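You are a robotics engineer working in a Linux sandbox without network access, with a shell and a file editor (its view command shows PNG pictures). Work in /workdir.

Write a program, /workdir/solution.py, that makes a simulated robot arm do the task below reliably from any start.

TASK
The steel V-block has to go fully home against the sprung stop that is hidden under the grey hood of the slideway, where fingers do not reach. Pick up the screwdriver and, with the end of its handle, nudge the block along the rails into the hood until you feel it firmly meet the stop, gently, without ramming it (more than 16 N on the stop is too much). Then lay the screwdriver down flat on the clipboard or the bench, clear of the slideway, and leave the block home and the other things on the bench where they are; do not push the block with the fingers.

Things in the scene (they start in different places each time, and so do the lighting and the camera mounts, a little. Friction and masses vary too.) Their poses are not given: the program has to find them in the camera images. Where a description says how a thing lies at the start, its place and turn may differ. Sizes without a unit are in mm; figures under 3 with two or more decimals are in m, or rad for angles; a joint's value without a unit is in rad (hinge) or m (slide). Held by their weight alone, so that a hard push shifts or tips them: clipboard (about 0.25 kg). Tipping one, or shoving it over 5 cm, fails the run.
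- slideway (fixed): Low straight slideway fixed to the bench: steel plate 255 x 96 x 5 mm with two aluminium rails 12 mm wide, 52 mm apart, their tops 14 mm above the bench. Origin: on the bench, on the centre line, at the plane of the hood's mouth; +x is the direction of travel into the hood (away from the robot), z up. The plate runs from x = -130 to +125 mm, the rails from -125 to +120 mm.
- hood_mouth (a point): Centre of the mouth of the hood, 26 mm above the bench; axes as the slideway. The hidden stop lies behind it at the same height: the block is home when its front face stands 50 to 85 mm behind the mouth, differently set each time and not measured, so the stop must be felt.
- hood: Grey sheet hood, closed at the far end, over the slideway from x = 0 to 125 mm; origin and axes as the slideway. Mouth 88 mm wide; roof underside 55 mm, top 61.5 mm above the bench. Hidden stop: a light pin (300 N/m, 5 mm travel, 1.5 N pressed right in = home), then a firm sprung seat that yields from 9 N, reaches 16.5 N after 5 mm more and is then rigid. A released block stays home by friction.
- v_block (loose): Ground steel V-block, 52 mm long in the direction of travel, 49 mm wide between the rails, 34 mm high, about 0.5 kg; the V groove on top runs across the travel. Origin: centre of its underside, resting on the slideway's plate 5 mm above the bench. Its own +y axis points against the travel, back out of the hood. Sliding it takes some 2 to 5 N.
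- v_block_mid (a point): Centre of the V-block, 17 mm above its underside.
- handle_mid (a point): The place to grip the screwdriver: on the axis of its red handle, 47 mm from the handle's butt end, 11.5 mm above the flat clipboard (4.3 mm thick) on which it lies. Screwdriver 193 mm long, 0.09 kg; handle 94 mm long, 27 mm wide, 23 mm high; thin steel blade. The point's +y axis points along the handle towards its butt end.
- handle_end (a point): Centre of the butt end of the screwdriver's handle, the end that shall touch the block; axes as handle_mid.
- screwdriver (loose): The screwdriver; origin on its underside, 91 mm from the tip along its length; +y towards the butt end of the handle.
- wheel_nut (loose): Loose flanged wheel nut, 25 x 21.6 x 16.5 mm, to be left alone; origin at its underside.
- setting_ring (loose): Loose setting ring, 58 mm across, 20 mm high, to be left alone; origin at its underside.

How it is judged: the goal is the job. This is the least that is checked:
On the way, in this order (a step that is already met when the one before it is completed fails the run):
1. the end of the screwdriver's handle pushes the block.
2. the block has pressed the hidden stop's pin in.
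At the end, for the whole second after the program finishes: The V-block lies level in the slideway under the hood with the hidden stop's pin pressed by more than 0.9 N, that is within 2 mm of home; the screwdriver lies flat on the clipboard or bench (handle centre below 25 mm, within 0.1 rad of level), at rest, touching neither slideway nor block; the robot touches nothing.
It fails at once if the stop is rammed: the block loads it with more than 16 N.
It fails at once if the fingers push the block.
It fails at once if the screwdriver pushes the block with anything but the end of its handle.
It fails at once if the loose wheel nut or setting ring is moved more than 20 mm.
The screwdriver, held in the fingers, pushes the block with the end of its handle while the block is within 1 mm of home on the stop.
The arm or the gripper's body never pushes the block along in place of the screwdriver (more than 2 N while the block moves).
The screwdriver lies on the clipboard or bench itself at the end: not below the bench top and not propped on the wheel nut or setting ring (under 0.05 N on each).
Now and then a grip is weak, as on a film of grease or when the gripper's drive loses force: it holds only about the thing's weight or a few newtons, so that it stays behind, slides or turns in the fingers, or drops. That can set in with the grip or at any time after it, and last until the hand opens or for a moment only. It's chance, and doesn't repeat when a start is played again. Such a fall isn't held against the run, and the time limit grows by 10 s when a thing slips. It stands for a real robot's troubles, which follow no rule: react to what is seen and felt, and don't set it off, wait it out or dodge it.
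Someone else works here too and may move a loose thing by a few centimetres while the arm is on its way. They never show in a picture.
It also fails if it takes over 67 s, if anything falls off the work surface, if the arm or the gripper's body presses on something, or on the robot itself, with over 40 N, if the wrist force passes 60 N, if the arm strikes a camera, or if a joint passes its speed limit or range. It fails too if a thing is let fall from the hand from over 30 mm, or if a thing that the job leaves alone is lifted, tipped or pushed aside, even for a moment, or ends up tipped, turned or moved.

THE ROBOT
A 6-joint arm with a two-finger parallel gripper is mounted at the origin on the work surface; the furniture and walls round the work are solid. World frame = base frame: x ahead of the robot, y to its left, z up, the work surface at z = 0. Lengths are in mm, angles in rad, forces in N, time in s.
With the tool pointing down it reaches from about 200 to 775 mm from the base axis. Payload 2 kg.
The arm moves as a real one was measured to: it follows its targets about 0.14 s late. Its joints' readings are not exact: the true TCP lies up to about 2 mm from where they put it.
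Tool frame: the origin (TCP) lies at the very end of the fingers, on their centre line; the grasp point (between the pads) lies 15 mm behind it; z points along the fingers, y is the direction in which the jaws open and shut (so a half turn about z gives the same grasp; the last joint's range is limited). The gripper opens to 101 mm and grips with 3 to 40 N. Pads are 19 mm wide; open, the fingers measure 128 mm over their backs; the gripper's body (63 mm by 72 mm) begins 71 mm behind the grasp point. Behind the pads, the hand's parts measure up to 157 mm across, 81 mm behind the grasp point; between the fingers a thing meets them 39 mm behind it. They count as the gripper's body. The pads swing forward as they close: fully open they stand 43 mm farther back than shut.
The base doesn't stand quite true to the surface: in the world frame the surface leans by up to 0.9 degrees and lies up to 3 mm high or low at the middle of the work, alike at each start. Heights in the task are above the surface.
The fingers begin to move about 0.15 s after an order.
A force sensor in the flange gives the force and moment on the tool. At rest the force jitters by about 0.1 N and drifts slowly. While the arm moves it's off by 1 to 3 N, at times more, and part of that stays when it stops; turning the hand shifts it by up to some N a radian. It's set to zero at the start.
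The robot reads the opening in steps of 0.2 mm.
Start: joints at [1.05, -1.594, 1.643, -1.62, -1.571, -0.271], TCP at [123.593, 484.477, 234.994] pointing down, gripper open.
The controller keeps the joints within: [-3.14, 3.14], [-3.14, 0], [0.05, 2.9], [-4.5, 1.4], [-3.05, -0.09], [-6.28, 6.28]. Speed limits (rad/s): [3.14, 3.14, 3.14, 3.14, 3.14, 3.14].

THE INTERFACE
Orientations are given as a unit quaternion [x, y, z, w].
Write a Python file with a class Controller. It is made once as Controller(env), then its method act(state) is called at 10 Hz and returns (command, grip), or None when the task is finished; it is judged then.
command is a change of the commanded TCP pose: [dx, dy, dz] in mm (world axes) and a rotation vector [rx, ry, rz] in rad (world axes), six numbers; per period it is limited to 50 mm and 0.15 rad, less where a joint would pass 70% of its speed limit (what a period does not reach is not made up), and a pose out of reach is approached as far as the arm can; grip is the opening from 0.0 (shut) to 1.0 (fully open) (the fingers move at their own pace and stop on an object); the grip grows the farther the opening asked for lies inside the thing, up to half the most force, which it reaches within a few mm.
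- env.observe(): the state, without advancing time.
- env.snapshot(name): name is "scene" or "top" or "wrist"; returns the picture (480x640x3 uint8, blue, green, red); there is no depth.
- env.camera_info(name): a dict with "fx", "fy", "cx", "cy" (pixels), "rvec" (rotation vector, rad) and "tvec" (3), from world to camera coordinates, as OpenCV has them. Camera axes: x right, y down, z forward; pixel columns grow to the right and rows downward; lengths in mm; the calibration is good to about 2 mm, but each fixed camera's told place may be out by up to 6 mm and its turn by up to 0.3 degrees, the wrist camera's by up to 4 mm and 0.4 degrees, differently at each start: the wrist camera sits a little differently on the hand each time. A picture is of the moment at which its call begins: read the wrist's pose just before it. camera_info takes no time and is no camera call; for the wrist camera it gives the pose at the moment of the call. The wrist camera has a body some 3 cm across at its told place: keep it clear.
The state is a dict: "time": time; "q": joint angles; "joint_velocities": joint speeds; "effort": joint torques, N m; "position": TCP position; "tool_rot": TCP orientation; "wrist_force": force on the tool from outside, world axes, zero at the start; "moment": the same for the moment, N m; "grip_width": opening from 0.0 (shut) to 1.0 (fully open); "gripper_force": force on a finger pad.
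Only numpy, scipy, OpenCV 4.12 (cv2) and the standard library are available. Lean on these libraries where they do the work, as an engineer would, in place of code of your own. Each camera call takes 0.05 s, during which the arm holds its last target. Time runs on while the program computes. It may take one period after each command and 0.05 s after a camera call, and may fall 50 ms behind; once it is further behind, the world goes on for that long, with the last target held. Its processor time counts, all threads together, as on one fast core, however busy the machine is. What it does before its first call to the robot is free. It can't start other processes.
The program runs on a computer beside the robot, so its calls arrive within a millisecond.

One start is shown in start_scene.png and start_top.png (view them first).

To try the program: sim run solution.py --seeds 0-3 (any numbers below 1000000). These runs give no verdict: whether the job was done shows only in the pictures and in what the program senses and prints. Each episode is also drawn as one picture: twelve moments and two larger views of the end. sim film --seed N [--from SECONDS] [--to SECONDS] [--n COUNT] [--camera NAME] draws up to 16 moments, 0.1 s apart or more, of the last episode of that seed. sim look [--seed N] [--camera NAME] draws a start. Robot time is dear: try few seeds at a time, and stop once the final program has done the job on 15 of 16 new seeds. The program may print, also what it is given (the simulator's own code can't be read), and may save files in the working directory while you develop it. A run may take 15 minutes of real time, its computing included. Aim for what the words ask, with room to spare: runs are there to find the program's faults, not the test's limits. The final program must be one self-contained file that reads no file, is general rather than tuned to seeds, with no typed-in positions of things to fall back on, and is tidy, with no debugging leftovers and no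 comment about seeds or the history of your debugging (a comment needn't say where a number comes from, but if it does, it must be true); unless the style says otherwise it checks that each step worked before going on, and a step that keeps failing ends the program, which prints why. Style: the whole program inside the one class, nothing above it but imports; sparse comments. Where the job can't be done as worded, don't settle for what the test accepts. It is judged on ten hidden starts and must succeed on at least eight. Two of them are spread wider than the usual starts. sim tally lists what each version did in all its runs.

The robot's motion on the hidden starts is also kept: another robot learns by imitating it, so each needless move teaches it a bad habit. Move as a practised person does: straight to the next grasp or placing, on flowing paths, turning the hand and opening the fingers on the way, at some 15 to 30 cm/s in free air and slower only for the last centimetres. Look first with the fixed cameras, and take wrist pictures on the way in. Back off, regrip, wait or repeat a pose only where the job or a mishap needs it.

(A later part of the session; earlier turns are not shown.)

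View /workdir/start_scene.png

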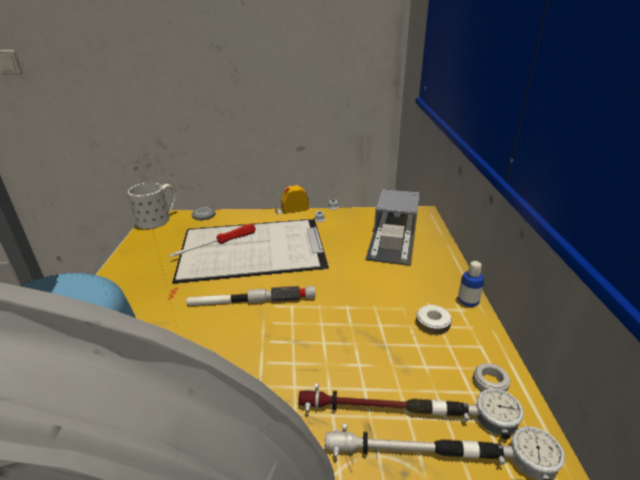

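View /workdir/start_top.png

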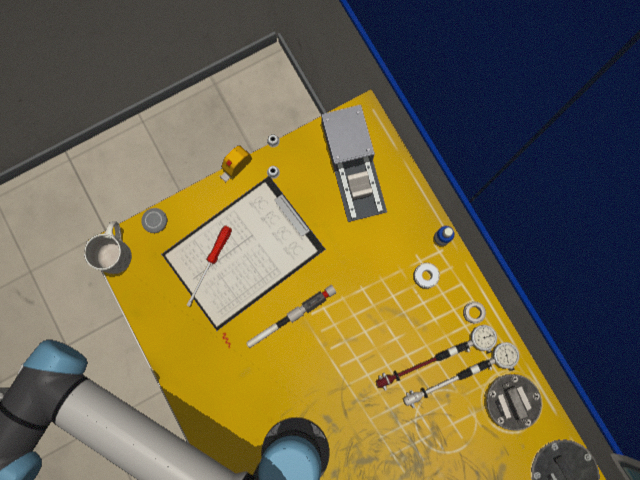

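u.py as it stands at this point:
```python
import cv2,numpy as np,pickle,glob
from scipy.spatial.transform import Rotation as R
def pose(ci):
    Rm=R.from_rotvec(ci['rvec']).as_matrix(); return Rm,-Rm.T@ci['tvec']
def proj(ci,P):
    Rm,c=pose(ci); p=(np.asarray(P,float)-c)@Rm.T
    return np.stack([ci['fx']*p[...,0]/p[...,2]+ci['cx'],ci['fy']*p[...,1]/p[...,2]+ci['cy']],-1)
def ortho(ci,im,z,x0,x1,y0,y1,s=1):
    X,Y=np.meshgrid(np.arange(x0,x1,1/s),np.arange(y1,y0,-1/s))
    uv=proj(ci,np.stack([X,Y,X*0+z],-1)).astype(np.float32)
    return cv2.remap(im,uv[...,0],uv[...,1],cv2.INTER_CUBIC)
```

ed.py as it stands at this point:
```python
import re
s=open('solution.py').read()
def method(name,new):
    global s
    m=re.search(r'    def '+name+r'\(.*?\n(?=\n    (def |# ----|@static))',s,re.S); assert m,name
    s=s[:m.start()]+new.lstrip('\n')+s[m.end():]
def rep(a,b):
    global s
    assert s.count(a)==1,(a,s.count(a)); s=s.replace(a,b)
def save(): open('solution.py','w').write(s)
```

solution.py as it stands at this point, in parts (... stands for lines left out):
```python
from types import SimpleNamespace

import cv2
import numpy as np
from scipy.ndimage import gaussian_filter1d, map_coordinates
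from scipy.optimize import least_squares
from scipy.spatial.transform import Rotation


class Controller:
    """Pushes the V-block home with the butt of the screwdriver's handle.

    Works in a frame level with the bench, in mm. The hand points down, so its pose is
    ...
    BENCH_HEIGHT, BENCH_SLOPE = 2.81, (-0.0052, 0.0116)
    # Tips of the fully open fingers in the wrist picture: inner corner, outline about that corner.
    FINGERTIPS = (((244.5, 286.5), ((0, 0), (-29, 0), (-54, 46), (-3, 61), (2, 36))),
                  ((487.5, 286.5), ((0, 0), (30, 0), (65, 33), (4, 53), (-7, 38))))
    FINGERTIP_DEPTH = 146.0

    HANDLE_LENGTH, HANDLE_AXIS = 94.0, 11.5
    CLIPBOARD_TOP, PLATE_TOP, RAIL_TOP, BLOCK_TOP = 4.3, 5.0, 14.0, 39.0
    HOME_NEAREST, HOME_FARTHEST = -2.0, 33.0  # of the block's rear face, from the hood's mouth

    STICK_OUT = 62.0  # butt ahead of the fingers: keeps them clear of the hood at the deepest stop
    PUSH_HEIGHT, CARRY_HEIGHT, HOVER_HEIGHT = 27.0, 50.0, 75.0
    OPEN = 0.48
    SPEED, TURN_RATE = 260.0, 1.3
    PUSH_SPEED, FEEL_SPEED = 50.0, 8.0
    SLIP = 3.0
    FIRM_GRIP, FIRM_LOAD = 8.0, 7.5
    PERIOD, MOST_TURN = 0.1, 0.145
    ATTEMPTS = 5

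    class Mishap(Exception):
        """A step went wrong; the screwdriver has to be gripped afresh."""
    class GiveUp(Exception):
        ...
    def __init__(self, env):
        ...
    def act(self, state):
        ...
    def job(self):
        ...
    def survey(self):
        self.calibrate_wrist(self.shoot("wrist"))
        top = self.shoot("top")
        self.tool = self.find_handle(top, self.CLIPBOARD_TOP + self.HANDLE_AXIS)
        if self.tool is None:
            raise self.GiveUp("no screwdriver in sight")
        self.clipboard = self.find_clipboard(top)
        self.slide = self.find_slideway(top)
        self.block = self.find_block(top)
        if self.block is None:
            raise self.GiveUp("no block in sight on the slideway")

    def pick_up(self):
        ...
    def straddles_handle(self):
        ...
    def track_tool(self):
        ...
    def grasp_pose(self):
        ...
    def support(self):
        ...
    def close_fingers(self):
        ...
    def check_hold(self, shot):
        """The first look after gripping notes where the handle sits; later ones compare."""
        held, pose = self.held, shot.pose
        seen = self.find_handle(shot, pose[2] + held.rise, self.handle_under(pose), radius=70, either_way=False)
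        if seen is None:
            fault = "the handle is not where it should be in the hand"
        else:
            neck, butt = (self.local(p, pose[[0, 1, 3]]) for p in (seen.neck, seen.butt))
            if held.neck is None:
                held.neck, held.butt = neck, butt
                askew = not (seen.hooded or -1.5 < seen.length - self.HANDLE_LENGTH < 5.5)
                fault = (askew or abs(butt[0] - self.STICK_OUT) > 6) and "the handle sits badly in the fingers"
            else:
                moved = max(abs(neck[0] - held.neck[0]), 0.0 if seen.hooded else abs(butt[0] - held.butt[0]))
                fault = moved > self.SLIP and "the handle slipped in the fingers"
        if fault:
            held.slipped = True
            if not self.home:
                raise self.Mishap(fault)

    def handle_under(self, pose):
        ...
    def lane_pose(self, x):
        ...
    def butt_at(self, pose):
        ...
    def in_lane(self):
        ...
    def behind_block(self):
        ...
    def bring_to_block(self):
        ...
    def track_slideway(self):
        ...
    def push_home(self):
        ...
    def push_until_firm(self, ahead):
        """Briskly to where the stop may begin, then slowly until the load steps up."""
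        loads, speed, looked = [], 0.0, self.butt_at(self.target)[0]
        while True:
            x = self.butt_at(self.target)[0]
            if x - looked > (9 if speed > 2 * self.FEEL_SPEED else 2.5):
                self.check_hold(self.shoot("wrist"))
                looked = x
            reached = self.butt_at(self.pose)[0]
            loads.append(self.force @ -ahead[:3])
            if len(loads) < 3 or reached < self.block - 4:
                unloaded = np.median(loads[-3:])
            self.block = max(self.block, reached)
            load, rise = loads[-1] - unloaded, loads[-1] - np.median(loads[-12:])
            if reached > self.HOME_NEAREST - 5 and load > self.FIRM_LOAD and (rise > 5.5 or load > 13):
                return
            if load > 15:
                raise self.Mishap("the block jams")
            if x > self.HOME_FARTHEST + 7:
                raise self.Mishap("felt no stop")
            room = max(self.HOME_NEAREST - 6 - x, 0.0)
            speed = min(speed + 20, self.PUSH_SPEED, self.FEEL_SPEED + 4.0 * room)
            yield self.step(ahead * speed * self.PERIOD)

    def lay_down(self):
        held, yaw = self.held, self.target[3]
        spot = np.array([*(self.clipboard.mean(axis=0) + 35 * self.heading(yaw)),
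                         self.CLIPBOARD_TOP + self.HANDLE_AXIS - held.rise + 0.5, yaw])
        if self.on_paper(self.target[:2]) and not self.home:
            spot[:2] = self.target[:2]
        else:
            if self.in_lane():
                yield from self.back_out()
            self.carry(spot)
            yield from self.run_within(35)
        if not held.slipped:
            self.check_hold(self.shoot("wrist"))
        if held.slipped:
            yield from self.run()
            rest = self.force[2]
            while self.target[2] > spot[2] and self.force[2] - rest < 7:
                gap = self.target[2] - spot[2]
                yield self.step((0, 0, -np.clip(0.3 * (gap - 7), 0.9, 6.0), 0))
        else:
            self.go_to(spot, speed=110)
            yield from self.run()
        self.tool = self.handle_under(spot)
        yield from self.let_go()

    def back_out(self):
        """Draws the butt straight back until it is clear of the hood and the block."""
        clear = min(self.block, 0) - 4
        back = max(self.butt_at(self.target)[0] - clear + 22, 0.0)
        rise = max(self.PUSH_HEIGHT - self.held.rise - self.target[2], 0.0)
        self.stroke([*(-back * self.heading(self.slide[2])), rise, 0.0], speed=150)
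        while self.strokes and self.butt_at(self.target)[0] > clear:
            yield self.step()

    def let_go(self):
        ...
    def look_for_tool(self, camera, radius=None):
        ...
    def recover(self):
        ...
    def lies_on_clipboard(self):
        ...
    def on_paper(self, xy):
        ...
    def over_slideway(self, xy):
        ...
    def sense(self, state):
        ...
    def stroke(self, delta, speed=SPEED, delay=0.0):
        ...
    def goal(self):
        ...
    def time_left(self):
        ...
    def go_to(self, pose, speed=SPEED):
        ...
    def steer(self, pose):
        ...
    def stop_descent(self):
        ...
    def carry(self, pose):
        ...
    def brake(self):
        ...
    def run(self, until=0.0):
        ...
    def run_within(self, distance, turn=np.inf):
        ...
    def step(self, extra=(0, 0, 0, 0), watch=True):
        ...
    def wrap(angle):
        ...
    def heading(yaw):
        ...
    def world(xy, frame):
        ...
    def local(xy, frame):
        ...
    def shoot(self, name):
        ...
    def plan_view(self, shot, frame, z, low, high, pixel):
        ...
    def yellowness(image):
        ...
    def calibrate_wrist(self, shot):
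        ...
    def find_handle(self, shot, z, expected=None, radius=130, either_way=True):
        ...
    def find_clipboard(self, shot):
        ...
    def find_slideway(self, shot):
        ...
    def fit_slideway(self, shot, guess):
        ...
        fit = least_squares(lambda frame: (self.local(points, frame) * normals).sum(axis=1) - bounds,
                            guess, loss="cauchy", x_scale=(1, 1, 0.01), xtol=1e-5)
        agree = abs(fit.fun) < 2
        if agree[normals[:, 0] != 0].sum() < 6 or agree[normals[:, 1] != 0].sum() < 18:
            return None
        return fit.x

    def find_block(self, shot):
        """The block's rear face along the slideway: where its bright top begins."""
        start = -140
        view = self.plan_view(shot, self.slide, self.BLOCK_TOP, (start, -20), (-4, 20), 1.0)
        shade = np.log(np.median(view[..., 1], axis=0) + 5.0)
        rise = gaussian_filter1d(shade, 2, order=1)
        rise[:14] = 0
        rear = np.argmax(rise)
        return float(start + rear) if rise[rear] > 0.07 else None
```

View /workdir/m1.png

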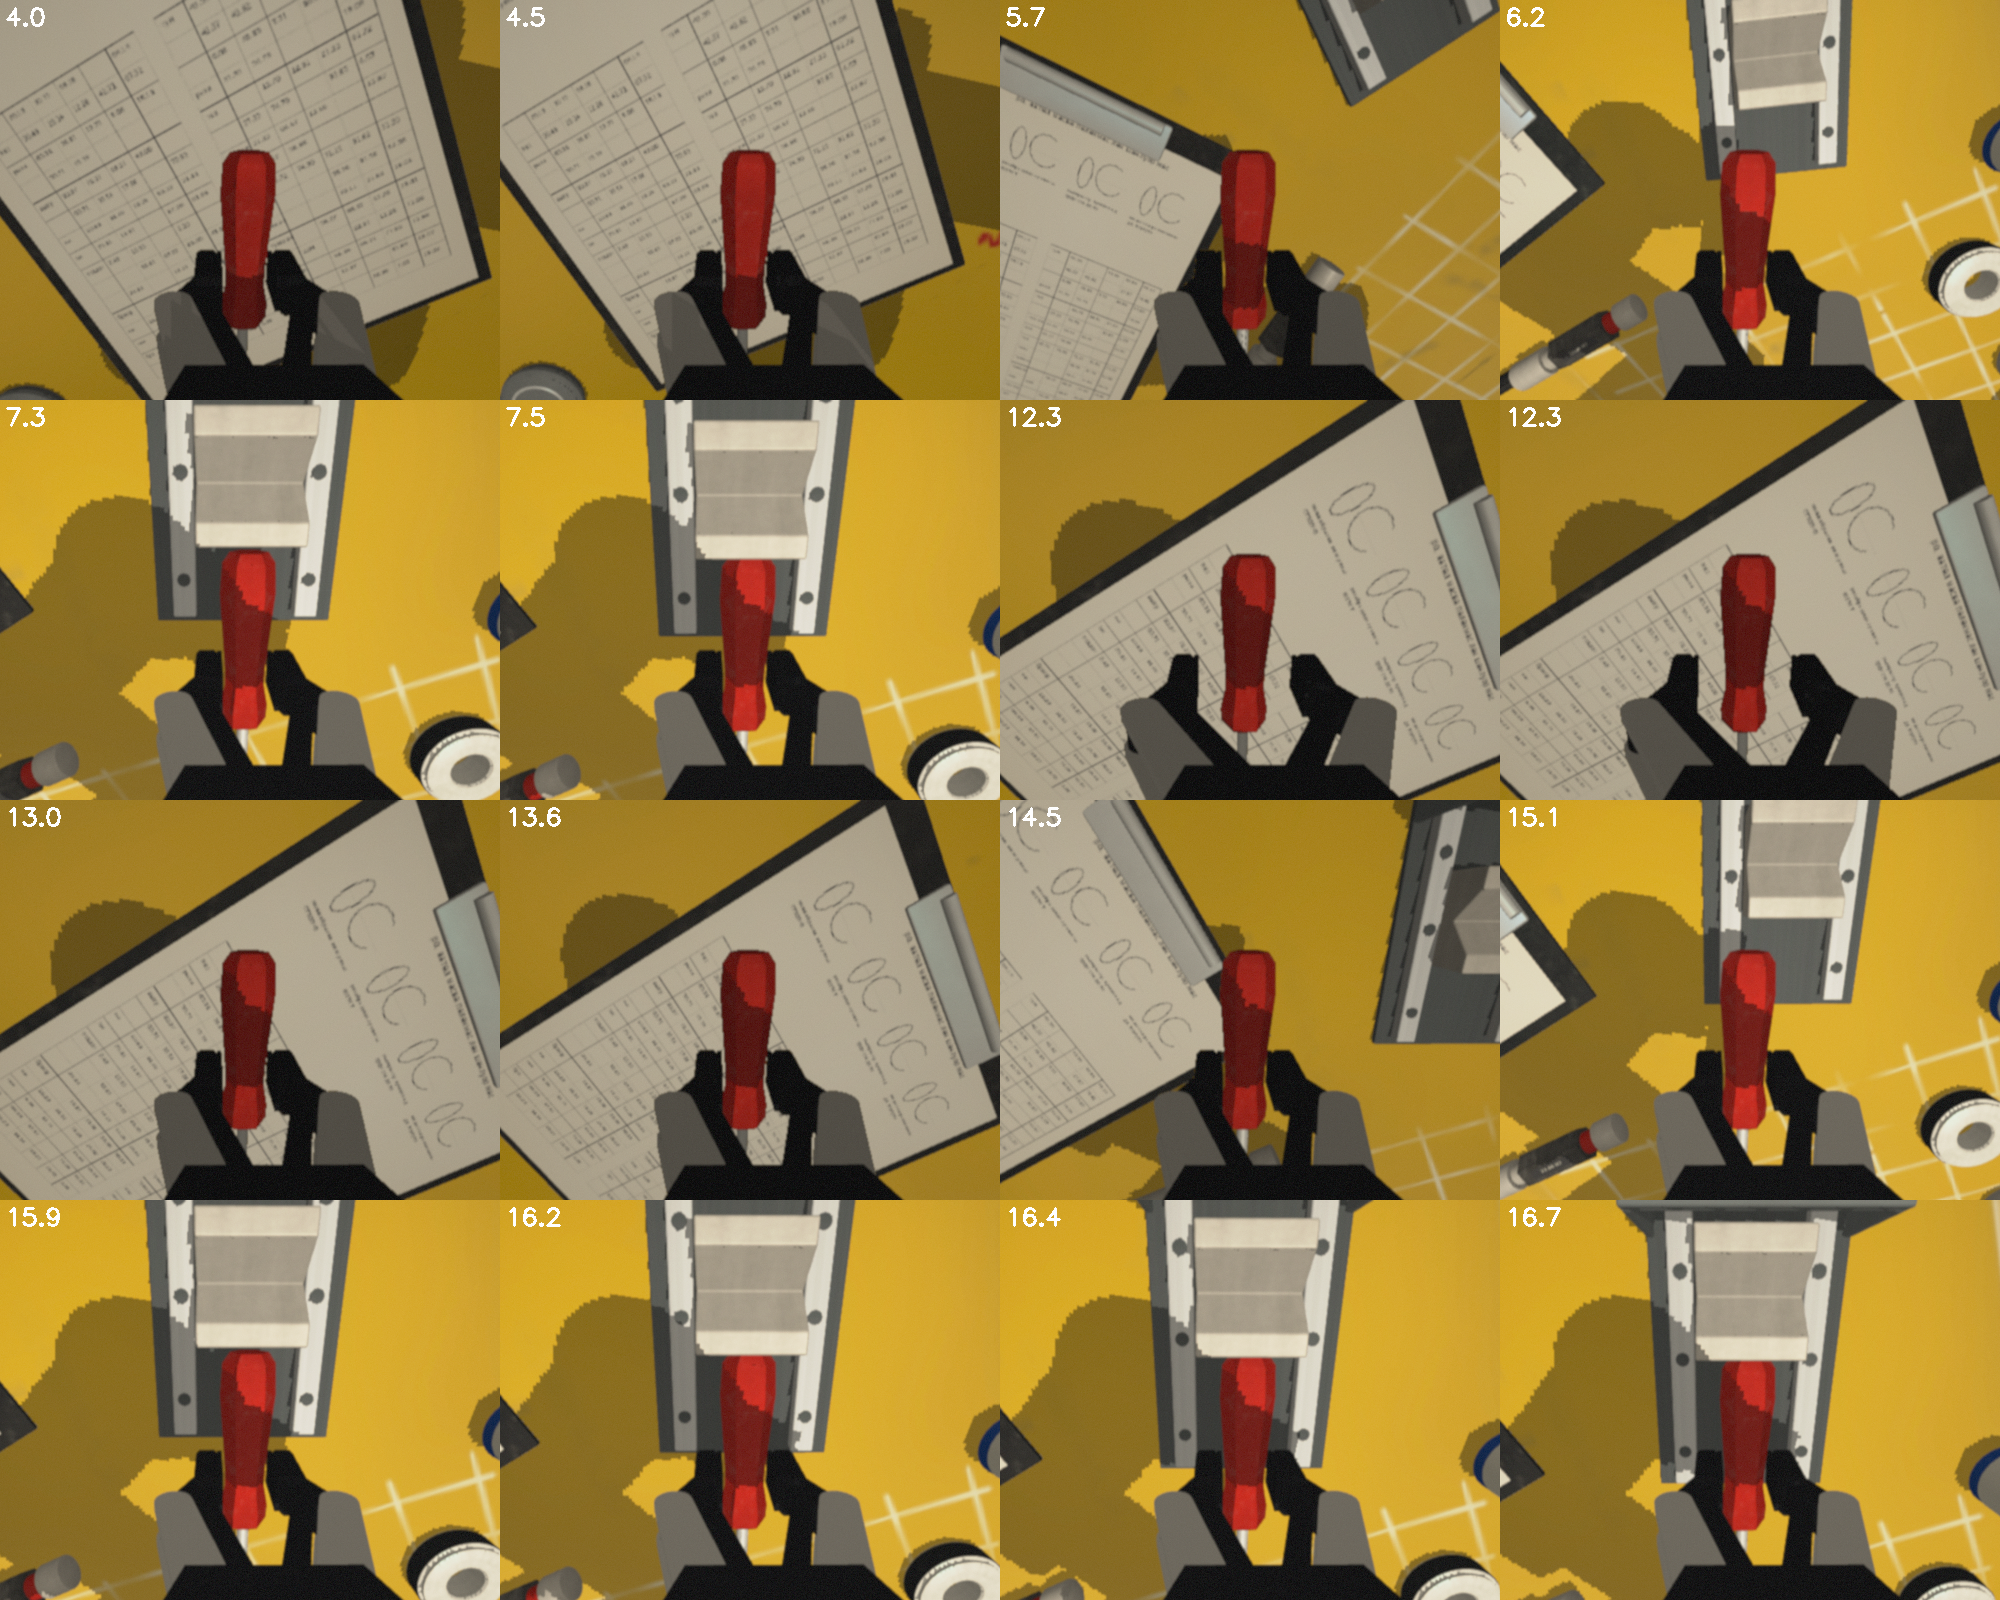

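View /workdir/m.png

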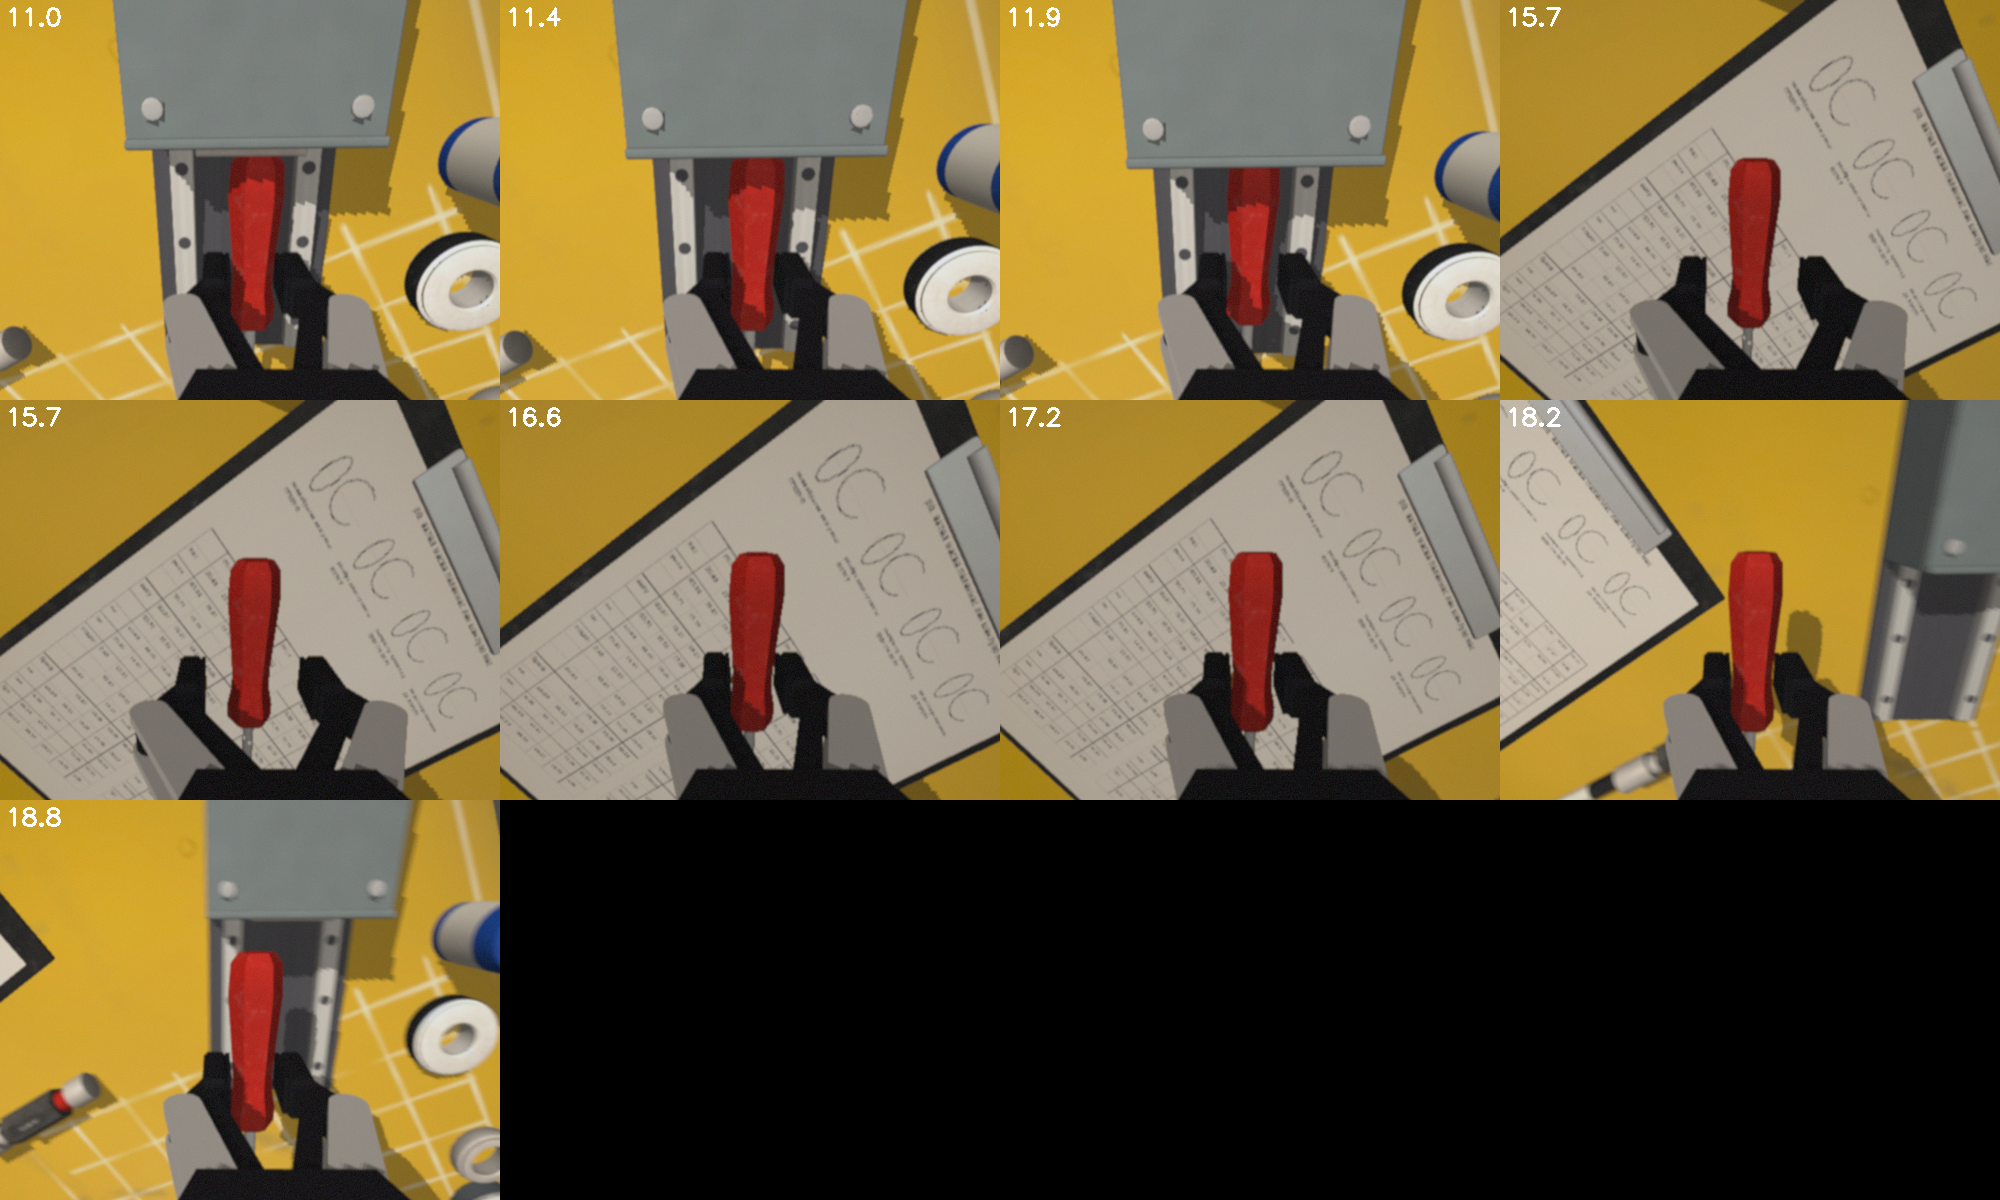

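```bash
cd /workdir; python3 -c "
from u import *
log,pics=pickle.load(open('d/r1799219543.932.pk','rb'))
o=[]
for T in (7.3,7.5,9.0,15.9,16.2,16.65,28.5):
    p=min(pics,key=lambda p:abs(p[0]-T)); o.append(cv2.putText(cv2.resize(p[2].image[120:375,310:405],None,fx=3,fy=3,interpolation=cv2.INTER_CUBIC),'%.1f'%p[0],(5,25),0,.8,(255,0,0),2))
cv2.imwrite('m.png',np.hstack(o))
for l in log:
  if 6.9<l['t']<8.2 or 15.8<l['t']<17: print(round(l['t'],2),l['m'].round(3),l['f'].round(1),round(l['gf'],2))
"; sim film --seed 10 --from 15.8 --to 17.6 --n 6 --camera scene
```

View /workdir/m.png

```text
7.0 [-0.051  0.05  -0.014] [ 1.   1.5 -0.9] 17.84
7.15 [-0.053  0.056  0.006] [ 1.2  1.2 -1.5] 17.84
7.25 [-0.047  0.027 -0.012] [ 0.5  0.4 -0.7] 17.84
7.4 [-0.169  1.25   0.003] [-3.7  1.2 -0.1] 18.28
7.5 [-0.163  1.099  0.004] [-3.2  0.3 -0.3] 18.28
7.65 [-0.17   0.985 -0.006] [-2.7  0.8 -0.5] 18.28
7.75 [-0.019 -0.065  0.017] [ 1.6  0.7 -0.9] 18.22
7.85 [-0.014 -0.064  0.029] [ 1.7  1.1 -1. ] 18.22
7.95 [-0.025 -0.02   0.031] [ 1.3  0.9 -0.8] 18.22
8.05 [-0.051  0.056  0.017] [ 1.3  0.8 -0.7] 18.22
8.15 [-0.092  0.101  0.03 ] [ 1.3  2.5 -1.1] 18.22
15.9 [-0.006  0.004 -0.017] [ 1.1  1.1 -0.8] 17.84
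16.05 [-0.16   1.156  0.02 ] [-2.7  0.7 -0.1] 17.91
16.15 [-0.133  1.102  0.003] [-2.1  0.2 -0.4] 17.91
16.3 [-0.176  1.146 -0.009] [-2.9  0.9 -0.7] 17.91
16.4 [-0.124  0.582  0.005] [-1.8  1.  -0.4] 18.07
16.55 [-0.176  1.157 -0.006] [-3.3  0.7  0.1] 20.9
16.65 [-0.156  1.139  0.034] [-2.9  1.6  0.2] 20.9
16.8 [-0.19   1.032  0.016] [-2.3  1.   0.4] 20.9
16.9 [-0.049 -0.076  0.008] [ 0.9  0.8 -0.4] 20.81
picture: /workdir/pics/part_1_10.png
```

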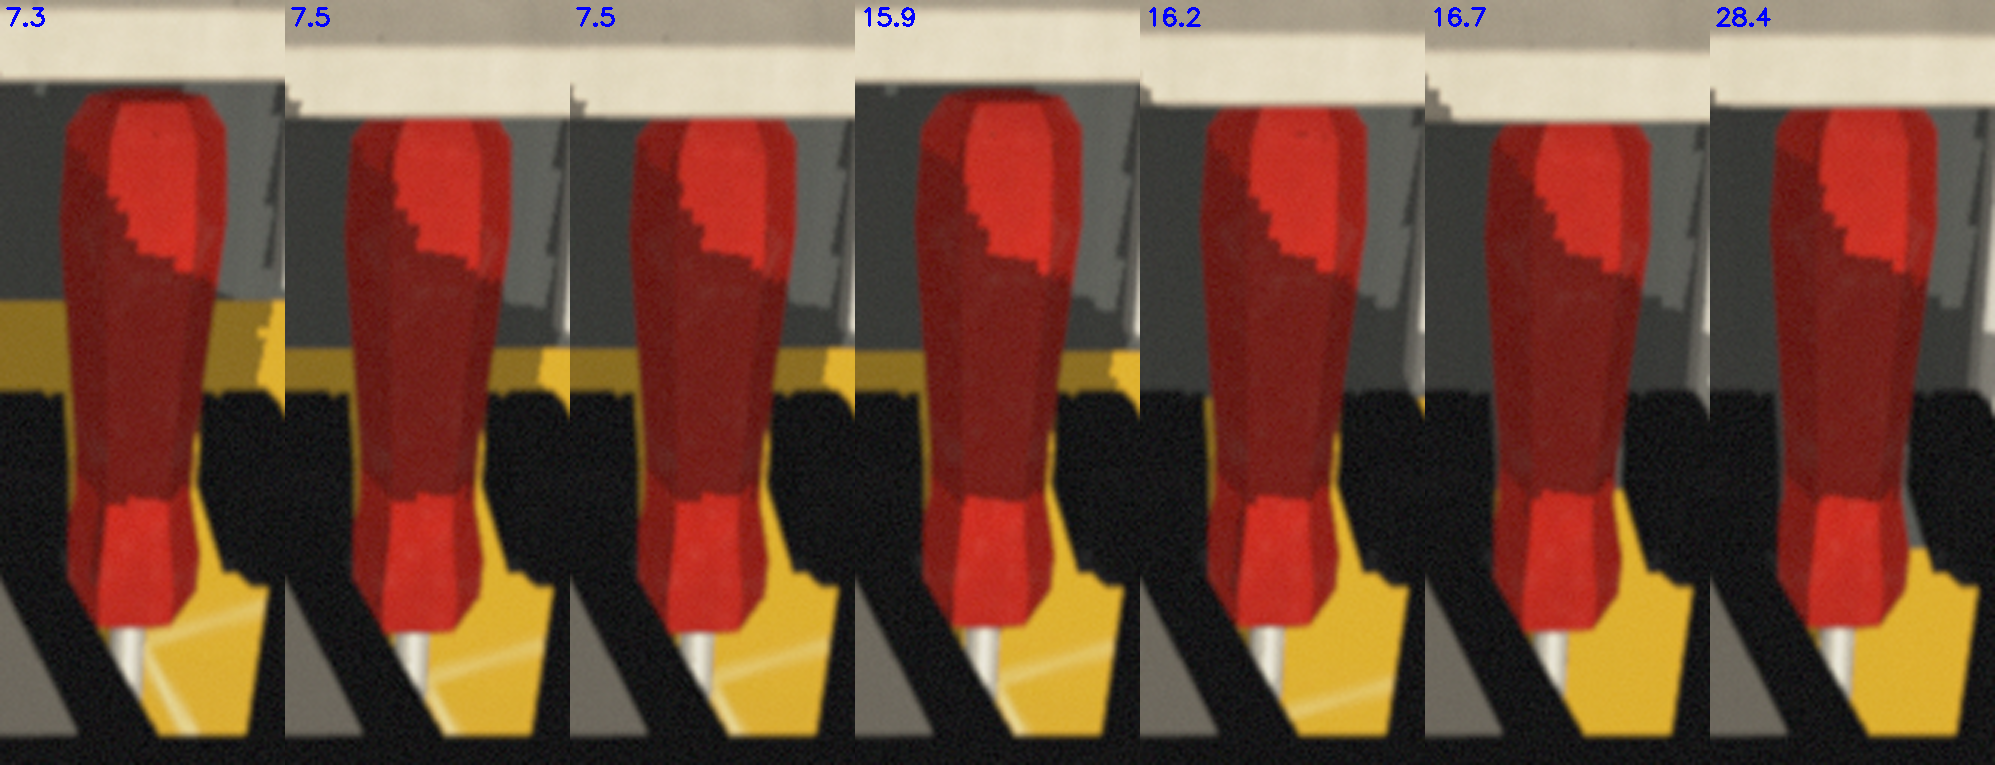

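```bash
cd /workdir; cat > off3.py <<'E'
from u import *
from solution import Controller
np.set_printoptions(precision=2,suppress=True,linewidth=220)
rows=[]
for f in sorted(glob.glob('d/r*')):
    log,pics=pickle.load(open(f,'rb')); c=Controller(None)
    T=np.array([l['t'] for l in log])
    top=[p for p in pics if p[1]=='top'][0][2]; c.slide=c.find_slideway(top)
    S=[top]+[s for t,n,s in pics if n=='wrist' and log[np.searchsorted(T,t+1e-6)-1]['w'].startswith('bring') and s.pose[1]<0]
    for s in S:
        g=c.fit_slideway(s,c.slide)
        if g is not None: c.slide=g
        v=c.plan_view(s,c.slide,39,(-140,-70),(-4,70),1.)
        ref=np.percentile(v[...,2],85); p=np.median(v[50:91,:,1],axis=0)/ref
        b=c.find_block(s); print(f[-9:-3],g is not None,b,(p[12::6]*100).astype(int))
        if b is not None: v[40:100,int(b+140)]=(255,0,0)
        rows.append(v)
while len(rows)%9: rows.append(rows[0]*0)
cv2.imwrite('m.png',cv2.resize(np.vstack([np.hstack(rows[i:i+9]) for i in range(0,len(rows),9)]),None,fx=1.5,fy=1.5))
E
python3 off3.py
```

View /workdir/m.png

```text
94.112 True -82.0 [41 42 42 42 41 42 41 33 74 89 73 73 72 70 70 84 89 43 41 39 22]
94.112 True -81.0 [83 83 65 42 42 42 42 42 84 87 77 77 77 69 69 86 84  0  0  0  0]
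94.112 True -81.0 [81 72 40 40 40 40 41 41 84 91 76 77 78 69 68 90 91  0  0  0  0]
94.122 True -63.0 [ 47  48  47  47  47  47  48  48  47  47  41  78 102  77  75  83  81  81  96 101  36]
94.122 True -63.0 [95 95 69 77 79 50 77 83 83 83 46 87 98 81  0  0  0  0  0  0  0]
94.122 True -62.0 [ 62  68  42  41  41  41  41  41  41  42  42  72  93  76  77  73  64  64  91 100   0]
94.138 True -84.0 [38 38 38 38 38 38 31 35 84 80 67 69 66 66 68 86 72 37 38 34 21]
94.138 True None [126 108  59  58  57  30   0   0   0   0   0   0   0   0   0   0   0   0   0   0   0]
94.138 True -82.0 [45 26 22 22 22 38 37 37 86 86 75 74 60 59 59 85  0  0  0  0  0]
94.218 True -73.0 [ 41  41  40  41  41  41  41  40  40  51 101  78  66  70  70  71  78 100  64  39  39]
94.218 True -73.0 [ 81  81  39  40  39  39  39  39  39  39 102  74  70  70  71  71  71 101  38  37   0]
94.218 True -72.0 [ 13  13  13  12  13  20  18  20  40  40 103  78  70  70  71  71  71  99  40   0   0]
48.450 True -67.0 [ 52  52  52  52  52  51  51  52  49  38  52  99  89  77  80  77  77  80 100  70  38]
48.450 True -66.0 [ 93  92  40  40  40  40  40  40  40  40  29 101  91  85  84  67  66  66  98   0   0]
60.105 True -73.0 [ 45  45  45  45  45  45  45  45  45  51 105  87  73  78  81  81  86 104  69  44  44]
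60.105 True -72.0 [92 92 99 81 41 41 41 41 42 41 98 89 80 81 81 73 73 98 64 39 40]
60.105 True -72.0 [ 61  57  26  26  26  25  26  27  42  42 103  90  79  79  72  72  71 101  50   0   0]
43.932 True -87.0 [46 46 46 46 46 46 44 77 91 65 65 74 74 74 90 89 44 44 43 43 43]
43.932 False None [80 43 44 43 42  0  0  0  0  0  0  0  0  0  0  0  0  0  0  0  0]
43.932 True -86.0 [79 45 43 45 45 44 44 81 99 69 69 76 68 68 94 89  0  0  0  0  0]
43.932 True -77.0 [80 80 51 42 42 42 42 42 41 85 85 69 69 76 36  0  0  0  0  0  0]
43.932 True -76.0 [80 79 44 44 44 44 44 44 44 99 98 70 70 69 69 69 91 25  0  0  0]
43.932 True -47.0 [79 79 79 42 42 42 41 41 41 41 41 40 40 40 82 81 68  0  0  0  0]
43.932 True -122.0 [14 28 49 43 43 43 43 42 42 42 43 43 43 42 99 94 70 70 69 68 69]
43.932 True None [66 45 45 45 44 44 44 43 43 42  0  0  0  0  0  0  0  0  0  0  0]
36.836 True -93.0 [36 36 25 25 24 25 61 84 79 79 71 54 54 72 85 32 25 25 25 25 25]
36.836 True -94.0 [73 73 42 37 29 28 67 83 87 87 75 47 47 72 83 33 30 29 30 29 29]
36.836 True -92.0 [66 31 35 24 24 24 52 83 87 88 80 45 45 69 83 24 24  0  0  0  0]
36.836 True None [78 79 78 81 37 45 45 45 45 45 45 45 45 46 44 46 46 31 30 30 29]
36.836 False -83.0 [14 12 12 11 13 11 13 11 23 24 24 24 24 35 36 36 32 24 24 25 25]
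36.836 True -105.0 [20 21 21 22 36 36 36 36 36 36 36 36 36 36 24 24 24  0  0  0  0]
```

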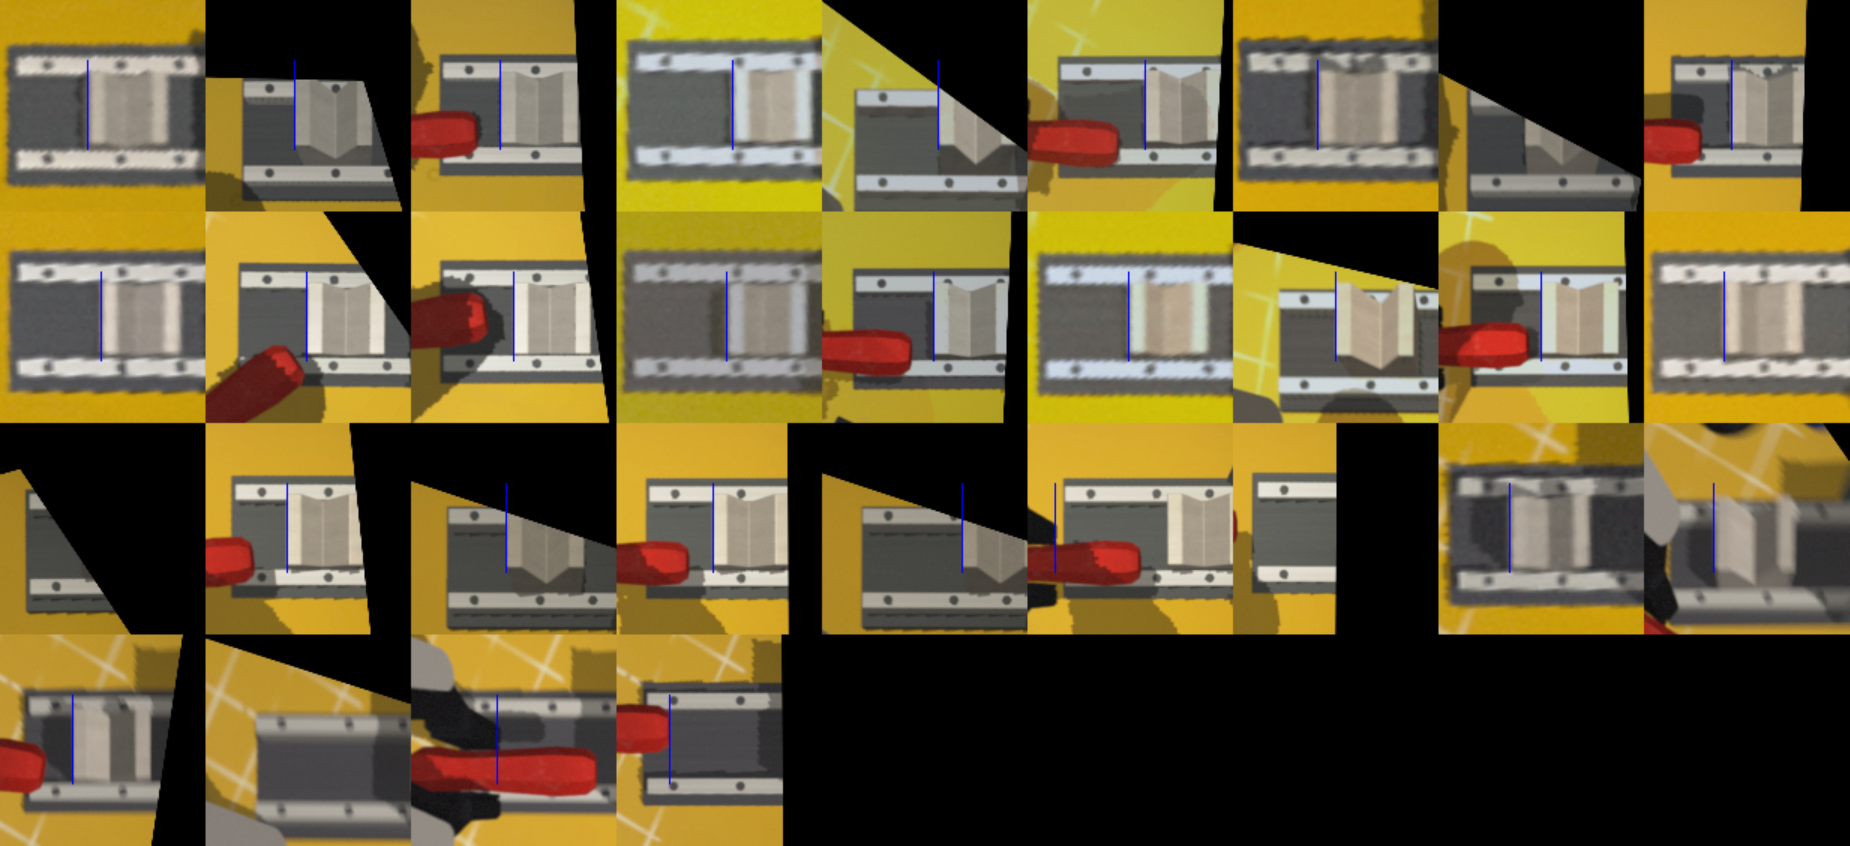

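```bash
cd /workdir; cat > e2.py <<'E'
import ed
from ed import method,rep
i=ed.s.index('    def find_block')
ed.s=ed.s[:i]+'''    def find_block(self, shot):
        """The block's rear face along the slideway: the first step from dark plate to bright steel."""
        start = self.RAILS_START - 12
        view = self.plan_view(shot, self.slide, self.BLOCK_TOP, (start, -70), (-2, 70), 1.0)
        light = np.percentile(view[..., 2], 85) + 1.0
        lane = view[50:91]
        green, red = lane[..., 1] / light, lane[..., 2] / light
        covered = (green < 0.16) | (green < 0.7 * red) | (self.yellowness(lane) > 0.5)
        shade = np.ma.median(np.ma.array(green, mask=covered), axis=0).filled(1.0)
        clear = covered.mean(axis=0) < 0.65
        rise = gaussian_filter1d(np.log(shade), 2, order=1)
        for i in find_peaks(rise, height=0.055)[0]:
            if i >= 6 and clear[i - 6:i + 6].all() and np.median(shade[i:i + 16]) > 0.6:
                return float(start + i)
        return None
'''
rep("from scipy.spatial","from scipy.signal import find_peaks\nfrom scipy.spatial")
rep("    HOME_NEAREST,","    RAILS_START = -125.0\n    HOME_NEAREST,")
rep('''        self.block = self.find_block(top)
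        if self.block is None:
            raise self.GiveUp("no block in sight on the slideway")
''','''        # A block that is not seen is felt for from the start of the rails.
        self.block = self.find_block(top) or self.RAILS_START
''')
rep('''                moved = max(abs(neck[0] - held.neck[0]), 0.0 if seen.hooded else abs(butt[0] - held.butt[0]))
''','''                # The block's edge hides the last 3 mm of the butt while it is pushed.
                moved = max(abs(neck[0] - held.neck[0]), 0.0 if seen.hooded else abs(butt[0] - held.butt[0]) - 3)
''')
rep("SLIP = 3.0","SLIP = 3.5")
rep("HOME_FARTHEST + 7","HOME_FARTHEST + 9")
a=ed.s.index("        if held.slipped:\n            yield from self.run()"); b=ed.s.index("        self.tool = self.handle_under(spot)")
ed.s=ed.s[:a]+"        yield from self.set_down(spot, 12.0 if held.slipped else 2.0)\n"+ed.s[b:]
rep("- held.rise + 0.5, yaw","- held.rise + 0.2, yaw")
rep("    def back_out(self):",'''    def set_down(self, spot, doubt):
        """Lowers the hand to the spot, feeling its way over the last `doubt` mm."""
        self.go_to(spot + (0, 0, np.clip(self.goal()[2] - spot[2], 0, doubt), 0), speed=60 if self.held.slipped else 110)
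        loads = [self.force[2]]
        while self.strokes or self.target[2] > spot[2] + 0.01:
            yield self.step((0, 0, 0.0 if len(self.strokes) > 1 else -np.clip(self.goal()[2] - spot[2], 0, 0.7), 0))
            loads.append(self.force[2])
            if loads[-1] - np.median(loads) > 7:
                self.stop_descent()
                yield self.step((0, 0, self.pose[2] - self.target[2], 0))
                return

    def back_out(self):''')
ed.save()
E
python3 e2.py; python3 off3.py | cut -c1-22 | tr '\n' ';'; python3 off.py | head -10 | awk '{print $NF}' | tr '\n' ' '
cat > inj.sh <<'E'
# usage: inj.sh name seeds "condition" opening ticks
cat solution.py devtail.py > dev_$1.py
cat >> dev_$1.py <<F
    inj=0; cnt=0
    def hook(s,r):
        w=s.where(); bx=s.butt_at(s.pose) if s.held else (0,0)
        if s.inj==0 and s.held and ($3):
            s.inj=1; s.w0=s.width; print('INJECT',round(s.state['time'],1),s.pose.round(0))
        if s.inj==1:
            s.cnt+=1
            if r[1]>0.3 or s.cnt>$5: s.inj=2
            else: return r[0],(s.w0+$4)/101
        return r
F
echo "== $1"; sim run dev_$1.py --seeds $2 | grep -v '^[0-9]* run'
E
bash inj.sh lane 12 "'push' in w and bx[0]>-2" 4 16;  bash inj.sh carry 13 "'bring' in w and s.pose[1]<-20" 3 3
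```

```text
94.112 True -82.0 [41 ;94.112 True -81.0 [83 ;94.112 True -81.0 [81 ;94.122 True -63.0 [ 47;94.122 True -63.0 [95 ;94.122 True -62.0 [ 62;94.138 True -84.0 [38 ;94.138 True None [126 ;94.138 True -82.0 [45 ;94.218 True -73.0 [ 41;94.218 True -73.0 [ 81;94.218 True -72.0 [ 13;48.450 True -67.0 [ 52;48.450 True -66.0 [ 93;60.105 True -73.0 [ 45;60.105 True -72.0 [92 ;60.105 True -72.0 [ 61;43.932 True -87.0 [46 ;43.932 False None [80 ;43.932 True -86.0 [79 ;43.932 True -77.0 [80 ;43.932 True -76.0 [80 ;43.932 True -47.0 [79 ;43.932 True -47.0 [14 ;43.932 True None [66 4;36.836 True -93.0 [36 ;36.836 True -94.0 [73 ;36.836 True -92.0 [66 ;36.836 True None [78 7;36.836 False None [14 ;36.836 True None [20 2;-82.0 -75.0 -73.0 -84.0 -63.0 -64.0 -67.0 -90.0 -83.0 -73.0 == lane
seed 12: ran (28.2 s, 0.05 s of it while the program computed)
  peaks (forces smoothed over 0.04 s; joint_speed as a share of its limit): {'wrist_N': 27.73, 'joint_speed': 0.4}
  printed:
    hold 3.8 [-33.2  -0.3] [62.1  0.5] w 24.4 gf 16.7
    INJECT 10.4 [ 527. -189.   17.    0.]
    11.9 s: the handle slipped in the fingers
    hold 16.8 [-33.2  -0.1] [62.1  0.1] w 24.4 gf 16.7
    stop at 22.2 [7.1 0. ] slide [590.06, -181.26, 0.11]
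      free 11.0 slide 0.5 peak 28.4 -> on stop 28.0
    end home True 93.89674843517439 d/r1799219835.577.pk
seed 12 drawn, picture: /workdir/pics/film_23_12.png
== carry
seed 13: stopped at 9.10 s: the force at the wrist passed 60 N (9.1 s)
  peaks (forces smoothed over 0.04 s; joint_speed as a share of its limit): {'wrist_N': 64.52, 'joint_speed': 0.28}
  printed:
    hold 4.2 [-33.3  -0.6] [62.2 -0.1] w 24.4 gf 16.8
    INJECT 5.3 [475. -24.  53.  -0.]
    6.0 s: the handle slipped in the fingers
    6.0 s: the screwdriver left the hand
seed 13 drawn, picture: /workdir/pics/film_24_13.png
```

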